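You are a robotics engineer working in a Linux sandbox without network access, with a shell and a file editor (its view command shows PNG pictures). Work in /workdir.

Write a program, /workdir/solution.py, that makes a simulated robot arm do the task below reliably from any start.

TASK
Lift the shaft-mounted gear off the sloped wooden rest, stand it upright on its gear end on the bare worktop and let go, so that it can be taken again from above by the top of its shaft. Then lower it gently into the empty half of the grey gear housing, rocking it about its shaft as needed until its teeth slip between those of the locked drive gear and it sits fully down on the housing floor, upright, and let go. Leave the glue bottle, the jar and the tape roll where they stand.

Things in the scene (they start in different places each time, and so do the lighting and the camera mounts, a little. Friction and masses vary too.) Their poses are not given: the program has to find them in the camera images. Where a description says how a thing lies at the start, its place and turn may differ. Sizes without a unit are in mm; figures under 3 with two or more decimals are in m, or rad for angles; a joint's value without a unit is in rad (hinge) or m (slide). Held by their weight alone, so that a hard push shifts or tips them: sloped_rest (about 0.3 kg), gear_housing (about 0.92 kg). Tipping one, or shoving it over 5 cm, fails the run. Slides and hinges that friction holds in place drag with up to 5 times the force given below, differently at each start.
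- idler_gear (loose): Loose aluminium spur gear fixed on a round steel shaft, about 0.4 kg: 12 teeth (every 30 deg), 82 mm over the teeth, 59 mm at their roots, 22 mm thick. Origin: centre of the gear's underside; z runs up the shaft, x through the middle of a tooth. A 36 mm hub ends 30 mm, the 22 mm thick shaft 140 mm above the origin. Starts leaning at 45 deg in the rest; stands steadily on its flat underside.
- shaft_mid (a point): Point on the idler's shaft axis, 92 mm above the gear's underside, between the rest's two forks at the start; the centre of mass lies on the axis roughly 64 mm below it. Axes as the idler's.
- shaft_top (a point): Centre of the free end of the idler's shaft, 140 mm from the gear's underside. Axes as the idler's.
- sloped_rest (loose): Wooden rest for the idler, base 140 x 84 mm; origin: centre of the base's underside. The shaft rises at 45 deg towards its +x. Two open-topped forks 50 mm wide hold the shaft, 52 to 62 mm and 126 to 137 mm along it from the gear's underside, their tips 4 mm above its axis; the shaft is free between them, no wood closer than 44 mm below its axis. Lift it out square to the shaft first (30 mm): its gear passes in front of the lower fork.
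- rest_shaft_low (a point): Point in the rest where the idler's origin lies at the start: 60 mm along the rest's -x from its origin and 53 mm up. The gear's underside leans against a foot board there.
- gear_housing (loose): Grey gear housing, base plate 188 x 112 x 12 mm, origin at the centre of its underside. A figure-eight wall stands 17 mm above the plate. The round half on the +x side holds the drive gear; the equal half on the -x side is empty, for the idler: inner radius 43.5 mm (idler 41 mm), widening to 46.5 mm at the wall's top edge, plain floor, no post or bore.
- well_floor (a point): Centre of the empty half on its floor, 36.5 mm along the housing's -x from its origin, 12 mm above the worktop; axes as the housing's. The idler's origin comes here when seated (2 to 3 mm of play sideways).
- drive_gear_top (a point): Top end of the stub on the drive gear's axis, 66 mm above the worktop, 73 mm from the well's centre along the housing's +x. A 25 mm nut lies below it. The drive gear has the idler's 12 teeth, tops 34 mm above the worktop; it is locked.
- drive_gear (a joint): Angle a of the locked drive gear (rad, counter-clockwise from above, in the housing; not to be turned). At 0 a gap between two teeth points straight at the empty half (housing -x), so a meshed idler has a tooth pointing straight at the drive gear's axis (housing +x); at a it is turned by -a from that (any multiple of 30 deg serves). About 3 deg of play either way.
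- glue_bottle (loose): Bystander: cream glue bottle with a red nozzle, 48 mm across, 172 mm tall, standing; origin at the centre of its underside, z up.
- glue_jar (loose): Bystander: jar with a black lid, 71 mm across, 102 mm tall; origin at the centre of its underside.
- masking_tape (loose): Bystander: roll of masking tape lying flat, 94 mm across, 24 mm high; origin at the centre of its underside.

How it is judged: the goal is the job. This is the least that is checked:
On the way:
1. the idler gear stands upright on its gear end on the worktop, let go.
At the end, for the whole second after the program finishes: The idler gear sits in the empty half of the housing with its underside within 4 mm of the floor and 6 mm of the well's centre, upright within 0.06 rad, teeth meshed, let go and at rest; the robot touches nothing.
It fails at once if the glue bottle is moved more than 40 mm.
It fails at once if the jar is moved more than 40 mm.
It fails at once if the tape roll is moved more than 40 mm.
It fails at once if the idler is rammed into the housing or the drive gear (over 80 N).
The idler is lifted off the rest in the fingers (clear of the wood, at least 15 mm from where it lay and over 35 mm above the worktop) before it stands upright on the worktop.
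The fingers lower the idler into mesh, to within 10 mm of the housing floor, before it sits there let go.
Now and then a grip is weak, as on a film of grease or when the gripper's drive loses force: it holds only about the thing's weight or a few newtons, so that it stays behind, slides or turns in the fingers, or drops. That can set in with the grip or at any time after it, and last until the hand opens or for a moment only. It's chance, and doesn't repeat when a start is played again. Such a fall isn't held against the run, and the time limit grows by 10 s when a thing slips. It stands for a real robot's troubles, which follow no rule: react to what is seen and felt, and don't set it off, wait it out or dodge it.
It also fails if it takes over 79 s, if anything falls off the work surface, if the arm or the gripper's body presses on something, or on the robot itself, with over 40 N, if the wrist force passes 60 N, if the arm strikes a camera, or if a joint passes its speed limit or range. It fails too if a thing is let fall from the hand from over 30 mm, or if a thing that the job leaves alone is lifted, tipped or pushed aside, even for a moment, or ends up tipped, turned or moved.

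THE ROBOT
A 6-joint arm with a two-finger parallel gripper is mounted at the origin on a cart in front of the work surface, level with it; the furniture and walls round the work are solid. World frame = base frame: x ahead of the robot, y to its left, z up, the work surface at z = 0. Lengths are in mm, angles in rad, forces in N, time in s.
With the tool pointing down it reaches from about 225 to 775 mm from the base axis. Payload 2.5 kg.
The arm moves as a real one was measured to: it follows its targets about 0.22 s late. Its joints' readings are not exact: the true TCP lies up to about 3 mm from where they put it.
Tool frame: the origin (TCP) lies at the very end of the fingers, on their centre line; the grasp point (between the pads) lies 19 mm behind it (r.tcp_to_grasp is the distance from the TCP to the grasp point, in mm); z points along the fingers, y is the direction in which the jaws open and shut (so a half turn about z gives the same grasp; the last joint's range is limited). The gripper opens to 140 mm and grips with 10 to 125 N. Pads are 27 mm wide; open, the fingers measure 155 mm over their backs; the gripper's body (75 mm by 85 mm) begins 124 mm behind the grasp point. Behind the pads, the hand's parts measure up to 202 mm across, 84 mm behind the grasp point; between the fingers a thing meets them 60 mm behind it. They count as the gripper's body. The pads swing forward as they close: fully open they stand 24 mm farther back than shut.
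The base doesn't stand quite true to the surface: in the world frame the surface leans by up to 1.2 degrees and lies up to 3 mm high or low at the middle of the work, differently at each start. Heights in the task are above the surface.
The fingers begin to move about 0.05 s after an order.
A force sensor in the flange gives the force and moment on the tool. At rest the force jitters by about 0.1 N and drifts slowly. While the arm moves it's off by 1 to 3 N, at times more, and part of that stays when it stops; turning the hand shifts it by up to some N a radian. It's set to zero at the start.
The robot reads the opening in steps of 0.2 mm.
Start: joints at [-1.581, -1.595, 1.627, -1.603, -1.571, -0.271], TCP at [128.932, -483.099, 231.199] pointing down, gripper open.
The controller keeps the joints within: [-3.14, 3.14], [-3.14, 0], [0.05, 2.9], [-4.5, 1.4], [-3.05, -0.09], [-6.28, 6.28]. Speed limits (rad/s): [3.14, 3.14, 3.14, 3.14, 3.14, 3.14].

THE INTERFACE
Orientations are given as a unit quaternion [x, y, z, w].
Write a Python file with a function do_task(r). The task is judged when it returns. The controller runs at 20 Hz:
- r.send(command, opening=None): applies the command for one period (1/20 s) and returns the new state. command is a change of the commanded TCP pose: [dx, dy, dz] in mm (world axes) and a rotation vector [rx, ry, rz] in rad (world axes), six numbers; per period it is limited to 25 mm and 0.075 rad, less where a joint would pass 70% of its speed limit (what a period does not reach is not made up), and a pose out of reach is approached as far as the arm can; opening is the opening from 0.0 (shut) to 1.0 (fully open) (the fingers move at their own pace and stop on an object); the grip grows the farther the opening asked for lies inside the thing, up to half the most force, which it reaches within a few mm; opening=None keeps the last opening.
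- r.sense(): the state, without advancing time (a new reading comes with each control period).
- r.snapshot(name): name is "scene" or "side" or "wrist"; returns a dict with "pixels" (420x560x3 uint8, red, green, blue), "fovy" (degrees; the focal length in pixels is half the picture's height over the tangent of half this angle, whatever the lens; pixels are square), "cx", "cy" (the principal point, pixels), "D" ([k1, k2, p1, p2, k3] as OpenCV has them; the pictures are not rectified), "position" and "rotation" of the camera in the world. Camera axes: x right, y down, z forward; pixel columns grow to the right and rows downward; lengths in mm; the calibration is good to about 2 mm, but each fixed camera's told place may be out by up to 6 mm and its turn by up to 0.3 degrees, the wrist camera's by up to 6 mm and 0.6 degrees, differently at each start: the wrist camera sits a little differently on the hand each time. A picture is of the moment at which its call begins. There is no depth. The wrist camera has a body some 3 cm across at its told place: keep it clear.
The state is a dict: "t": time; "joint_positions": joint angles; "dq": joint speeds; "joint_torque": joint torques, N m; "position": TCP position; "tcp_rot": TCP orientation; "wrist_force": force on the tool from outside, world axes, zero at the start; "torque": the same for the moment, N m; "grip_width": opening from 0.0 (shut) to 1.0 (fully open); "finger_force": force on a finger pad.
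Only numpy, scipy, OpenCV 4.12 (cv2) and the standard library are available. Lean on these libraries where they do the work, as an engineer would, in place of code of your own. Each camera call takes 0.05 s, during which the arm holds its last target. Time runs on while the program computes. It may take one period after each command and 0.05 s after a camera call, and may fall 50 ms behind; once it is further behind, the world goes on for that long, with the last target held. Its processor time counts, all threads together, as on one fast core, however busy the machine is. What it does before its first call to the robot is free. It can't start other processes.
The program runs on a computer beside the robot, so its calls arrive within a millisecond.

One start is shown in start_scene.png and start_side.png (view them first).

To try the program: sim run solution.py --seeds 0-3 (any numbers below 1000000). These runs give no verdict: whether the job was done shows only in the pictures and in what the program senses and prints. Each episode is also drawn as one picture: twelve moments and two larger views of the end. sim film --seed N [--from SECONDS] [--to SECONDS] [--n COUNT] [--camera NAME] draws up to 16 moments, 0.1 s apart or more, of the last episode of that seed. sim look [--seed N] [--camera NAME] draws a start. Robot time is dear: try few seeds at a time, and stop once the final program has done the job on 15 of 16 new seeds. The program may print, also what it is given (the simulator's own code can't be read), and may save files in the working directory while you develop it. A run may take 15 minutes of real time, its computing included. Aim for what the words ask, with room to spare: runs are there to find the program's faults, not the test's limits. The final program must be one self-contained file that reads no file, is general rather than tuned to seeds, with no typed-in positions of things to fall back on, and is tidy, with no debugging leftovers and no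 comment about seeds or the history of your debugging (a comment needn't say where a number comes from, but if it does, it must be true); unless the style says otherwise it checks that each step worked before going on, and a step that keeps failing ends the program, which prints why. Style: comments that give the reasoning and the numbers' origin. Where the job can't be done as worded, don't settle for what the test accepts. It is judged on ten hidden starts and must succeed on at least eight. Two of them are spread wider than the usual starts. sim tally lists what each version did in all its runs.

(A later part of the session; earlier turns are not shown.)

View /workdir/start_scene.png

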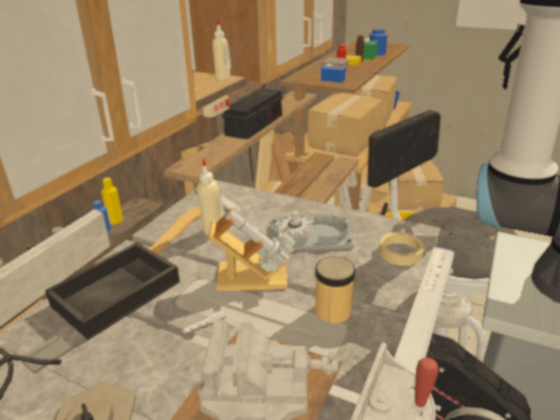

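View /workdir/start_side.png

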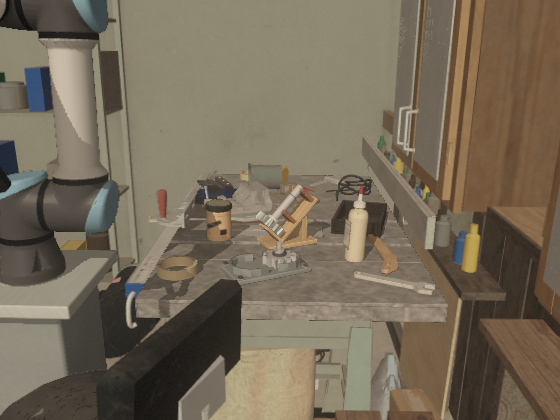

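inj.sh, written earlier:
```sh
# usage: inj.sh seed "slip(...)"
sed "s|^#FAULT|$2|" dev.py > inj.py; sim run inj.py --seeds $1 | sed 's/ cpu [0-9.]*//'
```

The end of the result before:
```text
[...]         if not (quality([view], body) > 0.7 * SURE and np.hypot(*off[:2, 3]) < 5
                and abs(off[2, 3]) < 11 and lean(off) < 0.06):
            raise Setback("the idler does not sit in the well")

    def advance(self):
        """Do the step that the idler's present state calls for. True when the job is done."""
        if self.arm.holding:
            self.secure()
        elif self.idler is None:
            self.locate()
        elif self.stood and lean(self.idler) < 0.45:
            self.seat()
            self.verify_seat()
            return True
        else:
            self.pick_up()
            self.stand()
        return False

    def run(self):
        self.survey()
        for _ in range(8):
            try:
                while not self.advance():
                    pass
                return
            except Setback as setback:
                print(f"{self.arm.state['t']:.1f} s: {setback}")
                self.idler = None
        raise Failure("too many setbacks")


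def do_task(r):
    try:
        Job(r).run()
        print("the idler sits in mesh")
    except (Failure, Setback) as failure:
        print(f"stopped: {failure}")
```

```bash
cd /workdir && cat -n p1_vision.py
```

```bash
cd /workdir && cat -n p2_task.py | sed -n 1,400p
```

```bash
cd /workdir && cat -n p2_task.py | sed -n '401,$p'; cat ed.py inj.sh
```

```text
     1	"""Stand the idler gear on the worktop, take it again from above and lower it into mesh.
     2	
     3	Lengths are in mm, angles in rad, forces in N; poses are 4x4 matrices in the world frame.
     4	Things are found by colour in a voxel grid built from several pictures, then measured by
     5	fitting edge models to the wrist pictures. The same fit calibrates the wrist camera's
     6	mount and the worktop's lean. Every contact is made under a force guard, and after a slip
     7	the idler is looked for anew and the job goes on from however it lies.
     8	"""
     9	import itertools
    10	from collections import namedtuple
    11	
    12	import cv2
    13	import numpy as np
    14	from scipy import ndimage, optimize
    15	from scipy.spatial.transform import Rotation, Slerp
    16	
    17	cv2.setNumThreads(1)  # processor time counts for all threads together
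    18	
    19	# ------------------------------------------------------------------ sizes from the task
    20	TIP_R, ROOT_R, GEAR_H = 41.0, 29.5, 22.0
    21	HUB_R, HUB_TOP = 18.0, 30.0
    22	SHAFT_R, SHAFT_TOP = 11.0, 140.0
    23	PITCH = np.pi / 6
    24	PLATE_X, PLATE_Y, FLOOR_Z = 94.0, 56.0, 12.0  # the housing's plate: half sizes, thickness
    25	HALF_SPAN = 36.5  # from the housing's origin to the well and to the drive gear
    26	WALL_TOP, TEETH_TOP, STUB_TOP = 29.0, 34.0, 66.0
    27	BYSTANDERS = {"glue bottle": (24.0, 172.0), "jar": (35.5, 102.0), "tape roll": (47.0, 24.0)}
    28	# Read off close-up pictures: a tooth's half width at root and tip, the dark groove round
    29	# the shaft, the housing's bolts.
    30	ROOT_HALF, TIP_HALF = 5.2, 2.2
    31	GROOVE_R, GROOVE_Z = 9.7, 105.6
    32	BOLT_X, BOLT_Y, BOLT_Z, BOLT_R = 85.0, 47.0, 16.0, 5.2
    33	
    34	UP = np.array([0.0, 0.0, 1.0])
    35	
    36	
    37	class Failure(Exception):
    38	    """The job cannot go on."""
    39	
    40	
    41	class Setback(Exception):
    42	    """A step went wrong in a way that another try may mend."""
    43	
    44	
    45	class Jolt(Setback):
    46	    """A move was stopped because the force on the hand changed."""
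    47	
    48	
    49	# ------------------------------------------------------------------ poses
    50	def pose(xyz=(0, 0, 0), rotvec=(0, 0, 0)):
    51	    out = np.eye(4)
    52	    out[:3, :3] = cv2.Rodrigues(np.array(rotvec, float))[0]
    53	    out[:3, 3] = xyz
    54	    return out
    55	
    56	
    57	def quat_pose(xyz, quat):
    58	    return pose(xyz, Rotation.from_quat(quat).as_rotvec())
    59	
    60	
    61	def yaw(angle):
    62	    return pose(rotvec=(0, 0, angle))
    63	
    64	
    65	def pitch(angle):
    66	    return pose(rotvec=(0, angle, 0))
    67	
    68	
    69	def apply(frame, points):
    70	    """Points carried by a frame, or by each of a stack of frames."""
    71	    shift = frame[:3, 3] if frame.ndim == 2 else frame[:, None, :3, 3]
    72	    return points @ frame[..., :3, :3].swapaxes(-1, -2) + shift
    73	
    74	
    75	def rotvec_of(frame):
    76	    return Rotation.from_matrix(frame[:3, :3]).as_rotvec()
    77	
    78	
    79	def azimuth(vector):
    80	    return np.arctan2(vector[1], vector[0])
    81	
    82	
    83	def lean(frame):
    84	    """Angle between a frame's z axis and the vertical."""
    85	    return np.arccos(np.clip(frame[2, 2], -1, 1))
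    86	
    87	
    88	def wrap(angle, period=2 * np.pi):
    89	    return (angle + period / 2) % period - period / 2
    90	
    91	
    92	def ring(radius, heights, count):
    93	    """Points on circles about the z axis."""
    94	    a = np.arange(count) * 2 * np.pi / count
    95	    return np.vstack([np.c_[radius * np.cos(a), radius * np.sin(a), np.full(count, z)]
    96	                      for z in np.atleast_1d(heights)])
    97	
    98	
    99	def lattice(xs, ys, zs):
   100	    return np.stack(np.meshgrid(xs, ys, zs, indexing="ij"), -1).reshape(-1, 3).astype(float)
   101	
   102	
   103	inv = np.linalg.inv
   104	IDLER_IN_REST = pose((-60, 0, 53), (0, np.pi / 4, 0))
   105	
   106	
   107	# ------------------------------------------------------------------ edge models
   108	def circle_edges(radius, z, count, centre=(0, 0)):
   109	    """Rows of (point, tangent) along a level circle."""
   110	    points = ring(radius, z, count)
   111	    return np.c_[points + [*centre, 0], np.cross(UP, points) / radius]
   112	
   113	
   114	def line_edges(start, end, count):
   115	    start, end = np.array(start, float), np.array(end, float)
   116	    share = (np.arange(count)[:, None] + 0.5) / count
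   117	    tangent = (end - start) / np.linalg.norm(end - start)
   118	    return np.c_[start + share * (end - start), np.tile(tangent, (count, 1))]
   119	
   120	
   121	def teeth_edges(z):
   122	    """The outline of twelve teeth, one of them centred on +x."""
   123	    tooth = np.vstack([line_edges((ROOT_R + 1, s * (ROOT_HALF - 0.3), z),
   124	                                  (TIP_R, s * TIP_HALF, z), 2) for s in (-1, 1)]
   125	                      + [line_edges((TIP_R, -1, z), (TIP_R, 1, z), 1),
   126	                         circle_edges(ROOT_R, z, 24)[1:2]])
   127	    turns = [yaw(k * PITCH)[:3, :3].T for k in range(12)]
   128	    return np.vstack([np.c_[tooth[:, :3] @ turn, tooth[:, 3:] @ turn] for turn in turns])
   129	
   130	
   131	# The solids serve to tell which edges are hidden. They are a little undersized,
   132	# so that an edge is not hidden by the surface it lies on.
   133	def within_teeth(p):
   134	    radius = np.hypot(p[..., 0], p[..., 1])
   135	    across = radius * np.abs(wrap(np.arctan2(p[..., 1], p[..., 0]), PITCH))
   136	    half = ROOT_HALF + (TIP_HALF - ROOT_HALF) * (radius - ROOT_R) / (TIP_R - ROOT_R)
   137	    return (radius < ROOT_R - 0.2) | ((radius < TIP_R - 0.2) & (across < half - 0.2))
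   138	
   139	
   140	def idler_solid(p):
   141	    radius, z = np.hypot(p[..., 0], p[..., 1]), p[..., 2]
   142	    return (z > 0.2) & ((z < GEAR_H - 0.2) & within_teeth(p)
   143	                        | (z < HUB_TOP - 0.2) & (radius < HUB_R - 0.2)
   144	                        | (z < SHAFT_TOP - 0.2) & (radius < SHAFT_R - 0.5))
   145	
   146	
   147	def drive_solid(p):
   148	    return (p[..., 2] < STUB_TOP - 10) & (np.hypot(p[..., 0], p[..., 1]) < 12.5)
   149	
   150	
   151	def housing_solid(p):
   152	    """The wall round the well and, as a plain disc, the drive gear with its wall."""
   153	    radius = np.hypot(np.abs(p[..., 0]) - HALF_SPAN, p[..., 1])
   154	    wall = (radius > 45) & (radius < 53) & (np.abs(p[..., 0]) > 15)
   155	    disc = (p[..., 0] > 0) & (radius < 35)
   156	    return (p[..., 2] < WALL_TOP) & wall | (p[..., 2] < TEETH_TOP - 1) & disc
   157	
   158	
   159	def shaft_outline(eye):
   160	    """The shaft's two contour lines as seen from a point in the idler's frame."""
   161	    half = np.arccos(min(SHAFT_R / max(np.hypot(eye[0], eye[1]), 1e-6), 1.0))
   162	    feet = [SHAFT_R * np.array([np.cos(a), np.sin(a)]) for a in azimuth(eye) + [-half, half]]
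   163	    return np.vstack([line_edges((*f, HUB_TOP + 2), (*f, SHAFT_TOP - 3), 18) for f in feet])
   164	
   165	
   166	def plate_edges():
   167	    signs = np.array([(1, 1), (-1, 1), (-1, -1), (1, -1)])
   168	    corners = np.c_[signs * (PLATE_X, PLATE_Y), np.full(4, FLOOR_Z)]
   169	    return np.vstack([line_edges(corners[k], corners[k - 1], 18 if k % 2 else 12)
   170	                      for k in range(4)]
   171	                     + [circle_edges(BOLT_R, BOLT_Z, 8, s * (BOLT_X, BOLT_Y)) for s in signs])
   172	
   173	
   174	def tip_edges():
   175	    """The teeth's tips from top to bottom, which outline the gear when it is seen aslant."""
   176	    return np.vstack([line_edges(p, p + GEAR_H * UP, 2) for p in ring(TIP_R, 0, 12)])
   177	
   178	
   179	Model = namedtuple("Model", "edges solid outline", defaults=[None])
   180	IDLER = Model(np.vstack([teeth_edges(GEAR_H), teeth_edges(0.0), tip_edges(),
   181	                         circle_edges(SHAFT_R, SHAFT_TOP, 16)]), idler_solid, shaft_outline)
   182	DRIVE = Model(np.vstack([teeth_edges(TEETH_TOP), circle_edges(17.5, TEETH_TOP + 1, 16)]),
   183	              drive_solid)
   184	HOUSING = Model(plate_edges(), housing_solid)
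   185	
   186	
   187	# ------------------------------------------------------------------ pictures and edge fit
   188	FIXED, FREE, FREE_TURN = 1e-5, 30.0, 0.5  # standard deviations for a Link
   189	
   190	
   191	class Link:
   192	    """An uncertain transform: a first guess and how far it may be off (x, y, z, rx, ry, rz)."""
   193	
   194	    def __init__(self, guess=np.eye(4), sigma=None):
   195	        self.guess = guess
   196	        self.sigma = None if sigma is None else np.array(sigma, float)
   197	        self.offset = np.zeros(6)
   198	        self.value = guess
   199	
   200	    def freeze(self):
   201	        self.sigma = None
   202	
   203	    def shift(self, step):
   204	        self.offset = self.offset + step
   205	        self.value = self.guess @ pose(self.offset[:3], self.offset[3:])
   206	
   207	
   208	def compose(links):
   209	    out = np.eye(4)
   210	    for link in links:
   211	        out = out @ link.value
   212	    return out
   213	
   214	
   215	class Body:
   216	    """An edge model placed in the world by a chain of links."""
   217	
   218	    def __init__(self, model, *links):
   219	        self.model, self.links = model, list(links)
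   220	
   221	    @property
   222	    def frame(self):
   223	        return compose(self.links)
   224	
   225	
   226	class View:
   227	    """One rectified picture, split into channels that tell the parts from their shadows.
   228	
   229	    'warmth' is log(red / blue) less the worktop's. Shadows leave it unchanged; it is
   230	    negative on the metal parts and positive on the wood and the bystanders.
   231	    """
   232	
   233	    def __init__(self, shot, mount=None, hand=None, neutral=None):
   234	        pixels = shot["pixels"]
   235	        height, width = pixels.shape[:2]
   236	        focal = height / 2 / np.tan(np.radians(shot["fovy"]) / 2)
   237	        self.K = np.array([[focal, 0, shot["cx"]], [0, focal, shot["cy"]], [0, 0, 1]])
   238	        self.hand = hand
   239	        self.links = [Link(quat_pose(shot["position"], shot["rotation"])), mount or Link()]
   240	        rgb = cv2.undistort(pixels, self.K, np.asarray(shot["D"])).astype(np.float32)
   241	        rgb = cv2.GaussianBlur(rgb, (0, 0), 0.7)
   242	        # The fingers are black, and black pixels have no usable colour.
   243	        self.valid = cv2.erode((rgb.max(2) > 22).astype(np.uint8), np.ones((5, 5), np.uint8),
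   244	                               borderValue=0)
   245	        red, green, blue = cv2.split(np.log(rgb + 3))
   246	        self.light = (red + green + blue) / 3
   247	        self.warmth = cv2.GaussianBlur(red - blue, (0, 0), 0.8)
   248	        self.tint = cv2.GaussianBlur(green - (red + blue) / 2, (0, 0), 0.8)
   249	        # Logarithmic at large, to see into shadows, but linear across an edge, because the
   250	        # logarithm would move each edge towards its dark side.
   251	        linear = np.exp(self.light)
   252	        ambient = cv2.GaussianBlur(linear, (0, 0), 3)
   253	        # Weighted so that a shadow's edge and a colour edge come out about equally strong.
   254	        self.channels = cv2.merge([np.log(ambient) + linear / ambient, 4 * self.warmth, 4 * self.tint])
   255	        if neutral is None:  # in a wide view the worktop fills most of the grid's middle
   256	            uv = self.project(GRID_XY[30:-30, 40:-40])
   257	            seen = self.sample(self.valid, uv) > 0
   258	            neutral = [np.median(self.sample(x, uv)[seen]) for x in (self.warmth, self.tint)]
   259	        self.neutral = neutral
   260	        self.warmth -= neutral[0]
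   261	        self.tint -= neutral[1]
   262	        # The worktop varies by about 0.01; the idler lies 0.05 to 0.15 below it.
   263	        glare = rgb[..., 0] > 240  # where red is clipped the worktop looks colder than it is
   264	        self.plain = self.valid * (self.warmth < 0.06) * (self.warmth > -0.06 - 0.1 * glare)
   265	        self.cold = np.clip((-cv2.GaussianBlur(self.warmth, (0, 0), 0.7) - 0.015) / 0.035, 0, 1)
   266	
   267	    @property
   268	    def frame(self):
   269	        return compose(self.links)
   270	
   271	    def project(self, points):
   272	        seen = apply(inv(self.frame), points) @ self.K.T
   273	        return seen[..., :2] / np.maximum(seen[..., 2:], 1.0)
   274	
   275	    def sample(self, image, uv):
   276	        return cv2.remap(image, uv.astype(np.float32), None, cv2.INTER_LINEAR)
   277	
   278	    def keep_changes(self, earlier):
   279	        """Count as cold only what differs from an earlier picture taken from the same place."""
   280	        plane = [v.K @ inv(v.frame)[:3, [0, 1, 3]] for v in (self, earlier)]
   281	        change = self.channels - cv2.warpPerspective(earlier.channels, plane[0] @ inv(plane[1]),
   282	                                                     self.light.shape[::-1])
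   283	        change = np.linalg.norm(cv2.GaussianBlur(change, (0, 0), 1), axis=2)
   284	        self.cold *= np.clip((change - 0.08) / 0.1, 0, 1)
   285	
   286	    def visible_edges(self, body, others=()):
   287	        """The body's edges, in its own frame, that neither it nor the others hide."""
   288	        frame, eye = body.frame, self.frame[:3, 3]
   289	        edges = body.model.edges
   290	        if body.model.outline:
   291	            edges = np.vstack([edges, body.model.outline(apply(inv(frame), eye))])
   292	        points = apply(frame, edges[:, :3])
   293	        rays = eye - points
   294	        rays /= np.linalg.norm(rays, axis=1, keepdims=True)
   295	        march = points[:, None] + rays[:, None] * np.geomspace(2, 140, 22)[:, None]
   296	        hidden = np.abs((edges[:, 3:] @ frame[:3, :3].T * rays).sum(1)) > 0.93  # seen end on
   297	        for thing in {body, *others}:
   298	            hidden |= thing.model.solid(apply(inv(thing.frame), march)).any(1)
   299	        return edges if hidden.all() else edges[~hidden]
   300	
   301	    def trace(self, frame, edges):
   302	        """The edges' world points, their pixels, and their normals in the picture."""
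   303	        points = apply(frame, edges[:, :3])
   304	        uv = self.project(points)
   305	        along = self.project(apply(frame, edges[:, :3] + edges[:, 3:])) - uv
   306	        normal = along[..., ::-1] * (1, -1) / (np.linalg.norm(along, axis=-1, keepdims=True) + 1e-9)
   307	        return points, uv, normal
   308	
   309	    def rise(self, uv, direction):
   310	        """Squared change of the channels over 1.5 px in a direction."""
   311	        half = 0.75 * direction
   312	        change = self.sample(self.channels, uv + half) - self.sample(self.channels, uv - half)
   313	        return (change ** 2).sum(2) * self.sample(self.valid, uv)
< truncated lines 314-354 >
...ma is not None]
   355	    links = list(dict.fromkeys(links))
   356	    slot = {link: slice(6 * i, 6 * i + 6) for i, link in enumerate(links)}
   357	    prior = np.concatenate([link.sigma for link in links]) ** -2.0
   358	    for number, reach in enumerate(reaches):
   359	        if number % 3 == 0:
   360	            pairs = [(v, b, v.visible_edges(b, [*bodies, *others])) for v in views for b in bodies]
   361	        offsets = np.arange(-2 * reach, 2 * reach + 0.1, 0.25)
   362	        rows, misses, weights = [], [], []
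   363	        for view, body, edges in pairs:
   364	            points, uv, normal = view.trace(body.frame, edges)
   365	            profile = view.rise(uv[:, None] + normal[:, None] * offsets[:, None], normal[:, None])
   366	            peaks = profile * (profile >= ndimage.maximum_filter1d(profile, 5, axis=1))
   367	            peaks[:, [0, -1]] = 0
   368	            pick = np.argmax(peaks ** 0.25 * np.exp(-0.5 * (offsets / reach) ** 2), axis=1)
   369	            rise = peaks[np.arange(len(pick)), pick] * view.sample(view.valid, uv[None])[0]
   370	            # Pixels by which an edge moves across itself per mm that its point moves.
   371	            slope = np.stack([((view.project(points + e) - uv) * normal).sum(1)
   372	                              for e in np.eye(3)], 1)
   373	            jacobian = np.zeros((len(points), len(prior)))
   374	            for owner, sign in ((body, 1), (view, -1)):
   375	                frame = np.eye(4)
   376	                for link in owner.links:
   377	                    frame = frame @ link.value
   378	                    if link in slot:
   379	                        turn = np.cross(points - frame[:3, 3], slope)
   380	                        jacobian[:, slot[link]] += sign * np.c_[slope @ frame[:3, :3],
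   381	                                                                turn @ frame[:3, :3]]
   382	            rows.append(jacobian)
   383	            misses.append(offsets[pick])
   384	            weights.append(rise / (rise + HALF_EDGE))
   385	        jacobian, miss, weight = np.vstack(rows), np.concatenate(misses), np.concatenate(weights)
   386	        drift = np.concatenate([link.offset for link in links])
   387	        step = np.zeros(len(prior))
   388	        for _ in range(3):  # Cauchy weights against edges matched to shadows and clutter
   389	            robust = weight / (1 + ((miss - jacobian @ step) / (0.4 * reach)) ** 2)
   390	            weighted = jacobian.T * robust
   391	            step = np.linalg.solve(weighted @ jacobian + np.diag(prior),
   392	                                   weighted @ miss - prior * drift)
   393	        for link in links:
   394	            link.shift(step[slot[link]])
   395	
   396	
   397	# ------------------------------------------------------------------ coarse search by colour
   398	# The voxel grid spans the part of the bench that the arm reaches, up to the bottle's top.
   399	CELL = 4.0
   400	GRID_ORIGIN = np.array([220.0, -240.0, 0.0])
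   401	GRID_SHAPE = (170, 185, 46)
   402	GRID_XY = lattice(np.arange(GRID_SHAPE[0]), np.arange(GRID_SHAPE[1]), [0]) * CELL + GRID_ORIGIN
   403	GRID_XY = GRID_XY.reshape(*GRID_SHAPE[:2], 3)
   404	COLD, WARM, RED = range(3)
   405	
   406	
   407	def level_slice(view, image, table, z, fine=1):
   408	    """The image resampled onto the grid, or a finer one, at height z above the worktop."""
   409	    to_pixels = view.K @ (inv(view.frame) @ table)[:3]
   410	    cell = CELL / fine
   411	    cells = np.array([[0, cell, GRID_ORIGIN[0]], [cell, 0, GRID_ORIGIN[1]], [0, 0, z], [0, 0, 1]])
   412	    return cv2.warpPerspective(image, to_pixels @ cells, (fine * GRID_SHAPE[1], fine * GRID_SHAPE[0]),
   413	                               flags=cv2.INTER_LINEAR | cv2.WARP_INVERSE_MAP)
   414	
   415	
   416	def match_grain(views):
   417	    """Where patches of the worktop's grain lie in two views: (views, places at z = 0) each."""
   418	    grains = []
   419	    for view in views:
   420	        light = level_slice(view, view.light, np.eye(4), 0, 2)
   421	        plain = level_slice(view, view.plain, np.eye(4), 0, 2)
   422	        grain = np.clip(light - cv2.GaussianBlur(light, (0, 0), 4), -0.05, 0.05)
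   423	        grains.append((grain * plain, cv2.blur(plain.astype(np.float32), (33, 33)) > 0.85))
   424	    half, reach = 16, 18  # in 2 mm cells; the mount's errors part two views by up to 30 mm
   425	    edge = half + reach
   426	    pairs, places = [], []
   427	    for i, j in itertools.combinations(range(len(views)), 2):
   428	        (a, a_plain), (b, b_plain) = grains[i], grains[j]
   429	        usable = (a_plain & b_plain)[edge:-edge:16, edge:-edge:16]
   430	        for x, y in np.argwhere(usable) * 16 + edge:
   431	            match = cv2.matchTemplate(b[x - edge:x + edge + 1, y - edge:y + edge + 1],
   432	                                      a[x - half:x + half + 1, y - half:y + half + 1],
   433	                                      cv2.TM_CCOEFF_NORMED)
   434	            _, best, _, (dy, dx) = cv2.minMaxLoc(match)
   435	            if best > 0.55:
   436	                pairs.append((i, j))
   437	                places.append([(x, y, 0), (x + dx - reach, y + dy - reach, 0)])
   438	    return np.array(pairs), np.reshape(places, (-1, 2, 3)) * CELL / 2 + GRID_ORIGIN
   439	
   440	
   441	def calibrate(views, mount, table):
   442	    """Shift the mount and the worktop's link so that the views agree about the grain."""
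   443	    pairs, places = match_grain(views)
   444	    if len(pairs) < 12:
   445	        raise Failure("the worktop is not to be seen")
   446	    told = np.array([view.frame for view in views])[pairs]
   447	    rays = (inv(told) @ np.append(places, np.ones((len(places), 2, 1)), 2)[..., None])[..., :3, :]
   448	    sigma = np.r_[mount.sigma, table.sigma]
   449	
   450	    def misses(scaled):
   451	        x = scaled * sigma
   452	        cameras = inv(table.value @ pose(x[6:9], x[9:])) @ told @ pose(x[:3], x[3:6])
   453	        eye, ray = cameras[..., :3, 3], (cameras[..., :3, :3] @ rays)[..., 0]
   454	        hits = eye - ray * (eye[..., 2:] / ray[..., 2:])
   455	        return np.r_[(hits[:, 0] - hits[:, 1])[:, :2].ravel(), scaled]
   456	
   457	    x = sigma * optimize.least_squares(misses, np.zeros(12), loss="soft_l1", ftol=1e-4).x
   458	    mount.shift(x[:6])
   459	    table.shift(x[6:])
   460	
   461	
   462	class Volume:
   463	    """For each voxel, how cold, warm or red it looks: on average, and at the least."""
   464	
   465	    def __init__(self, views, table):
   466	        total = np.zeros((GRID_SHAPE[2], *GRID_SHAPE[:2], 4), np.uint16)
   467	        least = np.full(total.shape, 255, np.uint8)
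   468	        for view in views:
   469	            # The bottle's nozzle is thinner than the cameras are accurate, so red is spread.
   470	            redness = cv2.dilate(np.minimum(-view.tint - 0.13, view.warmth - 0.4) * view.valid,
   471	                                 np.ones((9, 9), np.uint8))
   472	            # Overexposed yellow loses its warmth but keeps its tint.
   473	            warm = np.maximum(view.warmth - 0.08, np.minimum(view.warmth + 0.05, view.tint - 0.05))
   474	            ramps = [view.cold, warm / 0.07, redness / 0.1]
   475	            image = cv2.merge([(255 * np.clip(x, 0, 1)).astype(np.uint8) * view.valid
   476	                               for x in [*ramps, np.ones_like(redness)]])
   477	            lack = (255 - image) * view.valid[..., None]  # nothing lacks where nothing is seen
   478	            for k in range(GRID_SHAPE[2]):
   479	                total[k] += level_slice(view, image, table, k * CELL)
   480	                np.minimum(least[k], 255 - level_slice(view, lack, table, k * CELL), out=least[k])
   481	        self.total, self.least = total.reshape(-1, 4), least.reshape(-1, 4)
   482	
   483	    @staticmethod
   484	    def index(points):
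   485	        cells = np.rint((points - GRID_ORIGIN) / CELL).astype(np.int32)
   486	        x, y, z = (np.clip(cells[..., k], 0, GRID_SHAPE[k] - 1) for k in range(3))
   487	        return (z * GRID_SHAPE[0] + x) * GRID_SHAPE[1] + y
   488	
   489	    def filled(self, colour):
   490	        """Evidence for a thing of this colour; half a dissenting view keeps a lone one humble."""
   491	        return self.total[:, colour] / (self.total[:, 3] + np.float32(128))
   492	
   493	    def empty(self, colour):
   494	        """One view that looks past a voxel without meeting the colour is enough."""
   495	        return 1 - self.least[:, colour] / np.float32(255)
   496	
   497	    def search(self, terms, anchors, turns, count=1):
   498	        """Best poses of a shape given as (evidence, points, weight) terms, with scores.
   499	
   500	        The first term is evaluated at one turn alone to shortlist the anchors,
   501	        so it should be about symmetrical.
   502	        """
   503	        def score(term, cells, turn):
   504	            evidence, points, weight = term
   505	            x, y, z = np.rint(points @ turn[:3, :3].T / CELL).astype(np.int32).T
   506	            steps = (z * GRID_SHAPE[0] + x) * GRID_SHAPE[1] + y
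   507	            return weight * evidence.take(cells[:, None] + steps, mode="clip").mean(1)
   508	
   509	        anchors = anchors.reshape(-1, 3)
   510	        cells = self.index(anchors)
   511	        short = np.argsort(-score(terms[0], cells, turns[0]))[:max(len(cells) // 16, 1)][:2000]
   512	        anchors, cells = anchors[short], cells[short]
   513	        scores = np.array([sum(score(term, cells, turn) for term in terms) for turn in turns])
   514	        scores /= sum(term[2] for term in terms)
   515	        found = []
   516	        for _ in range(count):
   517	            t, a = np.unravel_index(np.argmax(scores), scores.shape)
   518	            found.append((pose(anchors[a]) @ turns[t], scores[t, a]))
   519	            alike = np.array([turn[:3, 2] @ turns[t][:3, 2] for turn in turns]) > 0.95
   520	            scores[np.ix_(alike, np.linalg.norm(anchors - anchors[a], axis=1) < 20)] = 0
   521	        return found
   522	
   523	
   524	def idler_terms(volume):
   525	    """The idler as search terms, centred on its gear: cold within, clear all round."""
   526	    cold, clear = volume.filled(COLD), volume.empty(COLD)
   527	    core = np.vstack([np.zeros(3), 10 * np.eye(3), -10 * np.eye(3)])
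   528	    return [(cold, core, 0.2), (cold, ring(29, 0, 12), 1),
   529	            (cold, lattice([0], [0], np.arange(25, 126, 10)), 1),
   530	            (clear, ring(50, 0, 12), 0.7), (clear, ring(22, (50, 80, 110), 6), 0.7),
   531	            (clear, np.array([[0, 0, 145.0]]), 0.1)]
   532	
   533	
   534	def find_rest(volume):
   535	    """The idler at 45 degrees above a wooden base; returns the rest's pose and a score."""
   536	    centre = IDLER_IN_REST @ pose((0, 0, GEAR_H / 2))
   537	    wood = apply(inv(centre), np.vstack([lattice([-20, 15, 50], [-30, 0, 30], [6]),
   538	                                         lattice([45], [-15, 15], [100, 115])]))
   539	    terms = idler_terms(volume) + [(volume.filled(WARM), wood, 1)]
   540	    turns = [yaw(a) @ pitch(np.pi / 4) for a in np.radians(np.arange(0, 360, 4))]
   541	    frame, score = volume.search(terms, GRID_XY + centre[2, 3] * UP, turns)[0]
   542	    return frame @ inv(centre), score
   543	
   544	
   545	def find_plate(volume):
   546	    """The housing's cold rectangle; which end holds the drive gear is left open."""
   547	    cold = volume.filled(COLD)
   548	    inside = lattice(np.linspace(-86, 86, 9), np.linspace(-48, 48, 5), [0])
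   549	    around = np.vstack([lattice(np.linspace(-90, 90, 9), [-64, 64], [0]),
   550	                        lattice([-102, 102], np.linspace(-50, 50, 5), [0])])
   551	    terms = [(cold, ring(40, 0, 12), 0.2), (cold, inside, 1), (1 - cold, around, 1)]
   552	    turns = [yaw(a) for a in np.radians(np.arange(0, 180, 3))]
   553	    frame, score = volume.search(terms, GRID_XY + 8 * UP, turns)[0]
   554	    return pose(-8 * UP) @ frame, score
   555	
   556	
   557	def find_bystanders(volume, bare, allowed):
   558	    """Places of the three warm cylinders among the allowed cells, as {name: (xy, score)}."""
   559	    warm, clear = volume.filled(WARM), volume.empty(WARM)
   560	    shapes = {
   561	        "glue bottle": [(warm, ring(14, (10, 45, 80, 110), 5), 1),
   562	                        (clear, ring(32, (16, 60, 104), 8), 0.7),
   563	                        (volume.filled(RED), np.array([[0, 0, 160.0]]), 0.4)],
   564	        "jar": [(warm, ring(29, (8, 40, 72), 8), 1), (clear, ring(44, (16, 48, 80), 8), 0.7),
   565	                (1 - warm, ring(15, 140, 4), 0.2)],
   566	        "tape roll": [(warm, ring(42, (8, 20), 16), 1), (1 - warm, ring(22, 20, 8), 0.5),
   567	                      (clear, ring(56, 16, 12), 0.5)]}
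   568	    # They have worktop round them; wood on the floor beyond the bench has their colour too.
   569	    on_bench = np.minimum(cv2.blur(bare.astype(np.float32), (31, 31)) / 0.2, 1).ravel()
   570	    found = {}
   571	    for name, terms in shapes.items():
   572	        terms.append((on_bench, np.zeros((1, 3)), 0.5))
   573	        frame, score = volume.search(terms, GRID_XY[allowed], [np.eye(4)])[0]
   574	        found[name] = frame[:2, 3], score
   575	        distance = np.linalg.norm(GRID_XY - frame[:3, 3], axis=2)
   576	        allowed = allowed & (distance > BYSTANDERS[name][0] + 20)
   577	    return found
   578	
   579	
   580	def bare_worktop(views, table):
   581	    """Cells that have the worktop's colour and whose grain two views see at its height."""
   582	    def mean(image):
   583	        return cv2.GaussianBlur(image, (0, 0), 2.5)
   584	
   585	    grains, plain = [], []
   586	    for view in views:
   587	        light = level_slice(view, cv2.GaussianBlur(view.light, (0, 0), 0.8), table, 0)
   588	        seen = level_slice(view, view.valid, table, 0) > 0
   589	        # Clipped, or one shadow's edge would outweigh all the grain near it.
   590	        grains.append(np.clip(light - cv2.medianBlur(light, 5), -0.04, 0.04) * seen)
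   591	        # Flat tools on the bench may share its tint, but are brighter than what is round them.
   592	        level = np.clip(light * 40, 0, 255).astype(np.uint8)
   593	        bright = (level.astype(int) - cv2.medianBlur(level, 17)) / 40 > 0.2
   594	        plain.append((level_slice(view, view.plain, table, 0) > 0) & ~bright)
   595	    bare = np.zeros(GRID_SHAPE[:2], bool)
   596	    for (a, a_plain), (b, b_plain) in itertools.combinations(zip(grains, plain), 2):
   597	        match = mean(a * b) / np.sqrt(mean(a * a) * mean(b * b) + 1e-9)
   598	        bare |= (match > 0.5) & a_plain & b_plain
   599	    return ~ndimage.binary_opening(~bare, np.ones((2, 2)), border_value=1)  # less the specks
```

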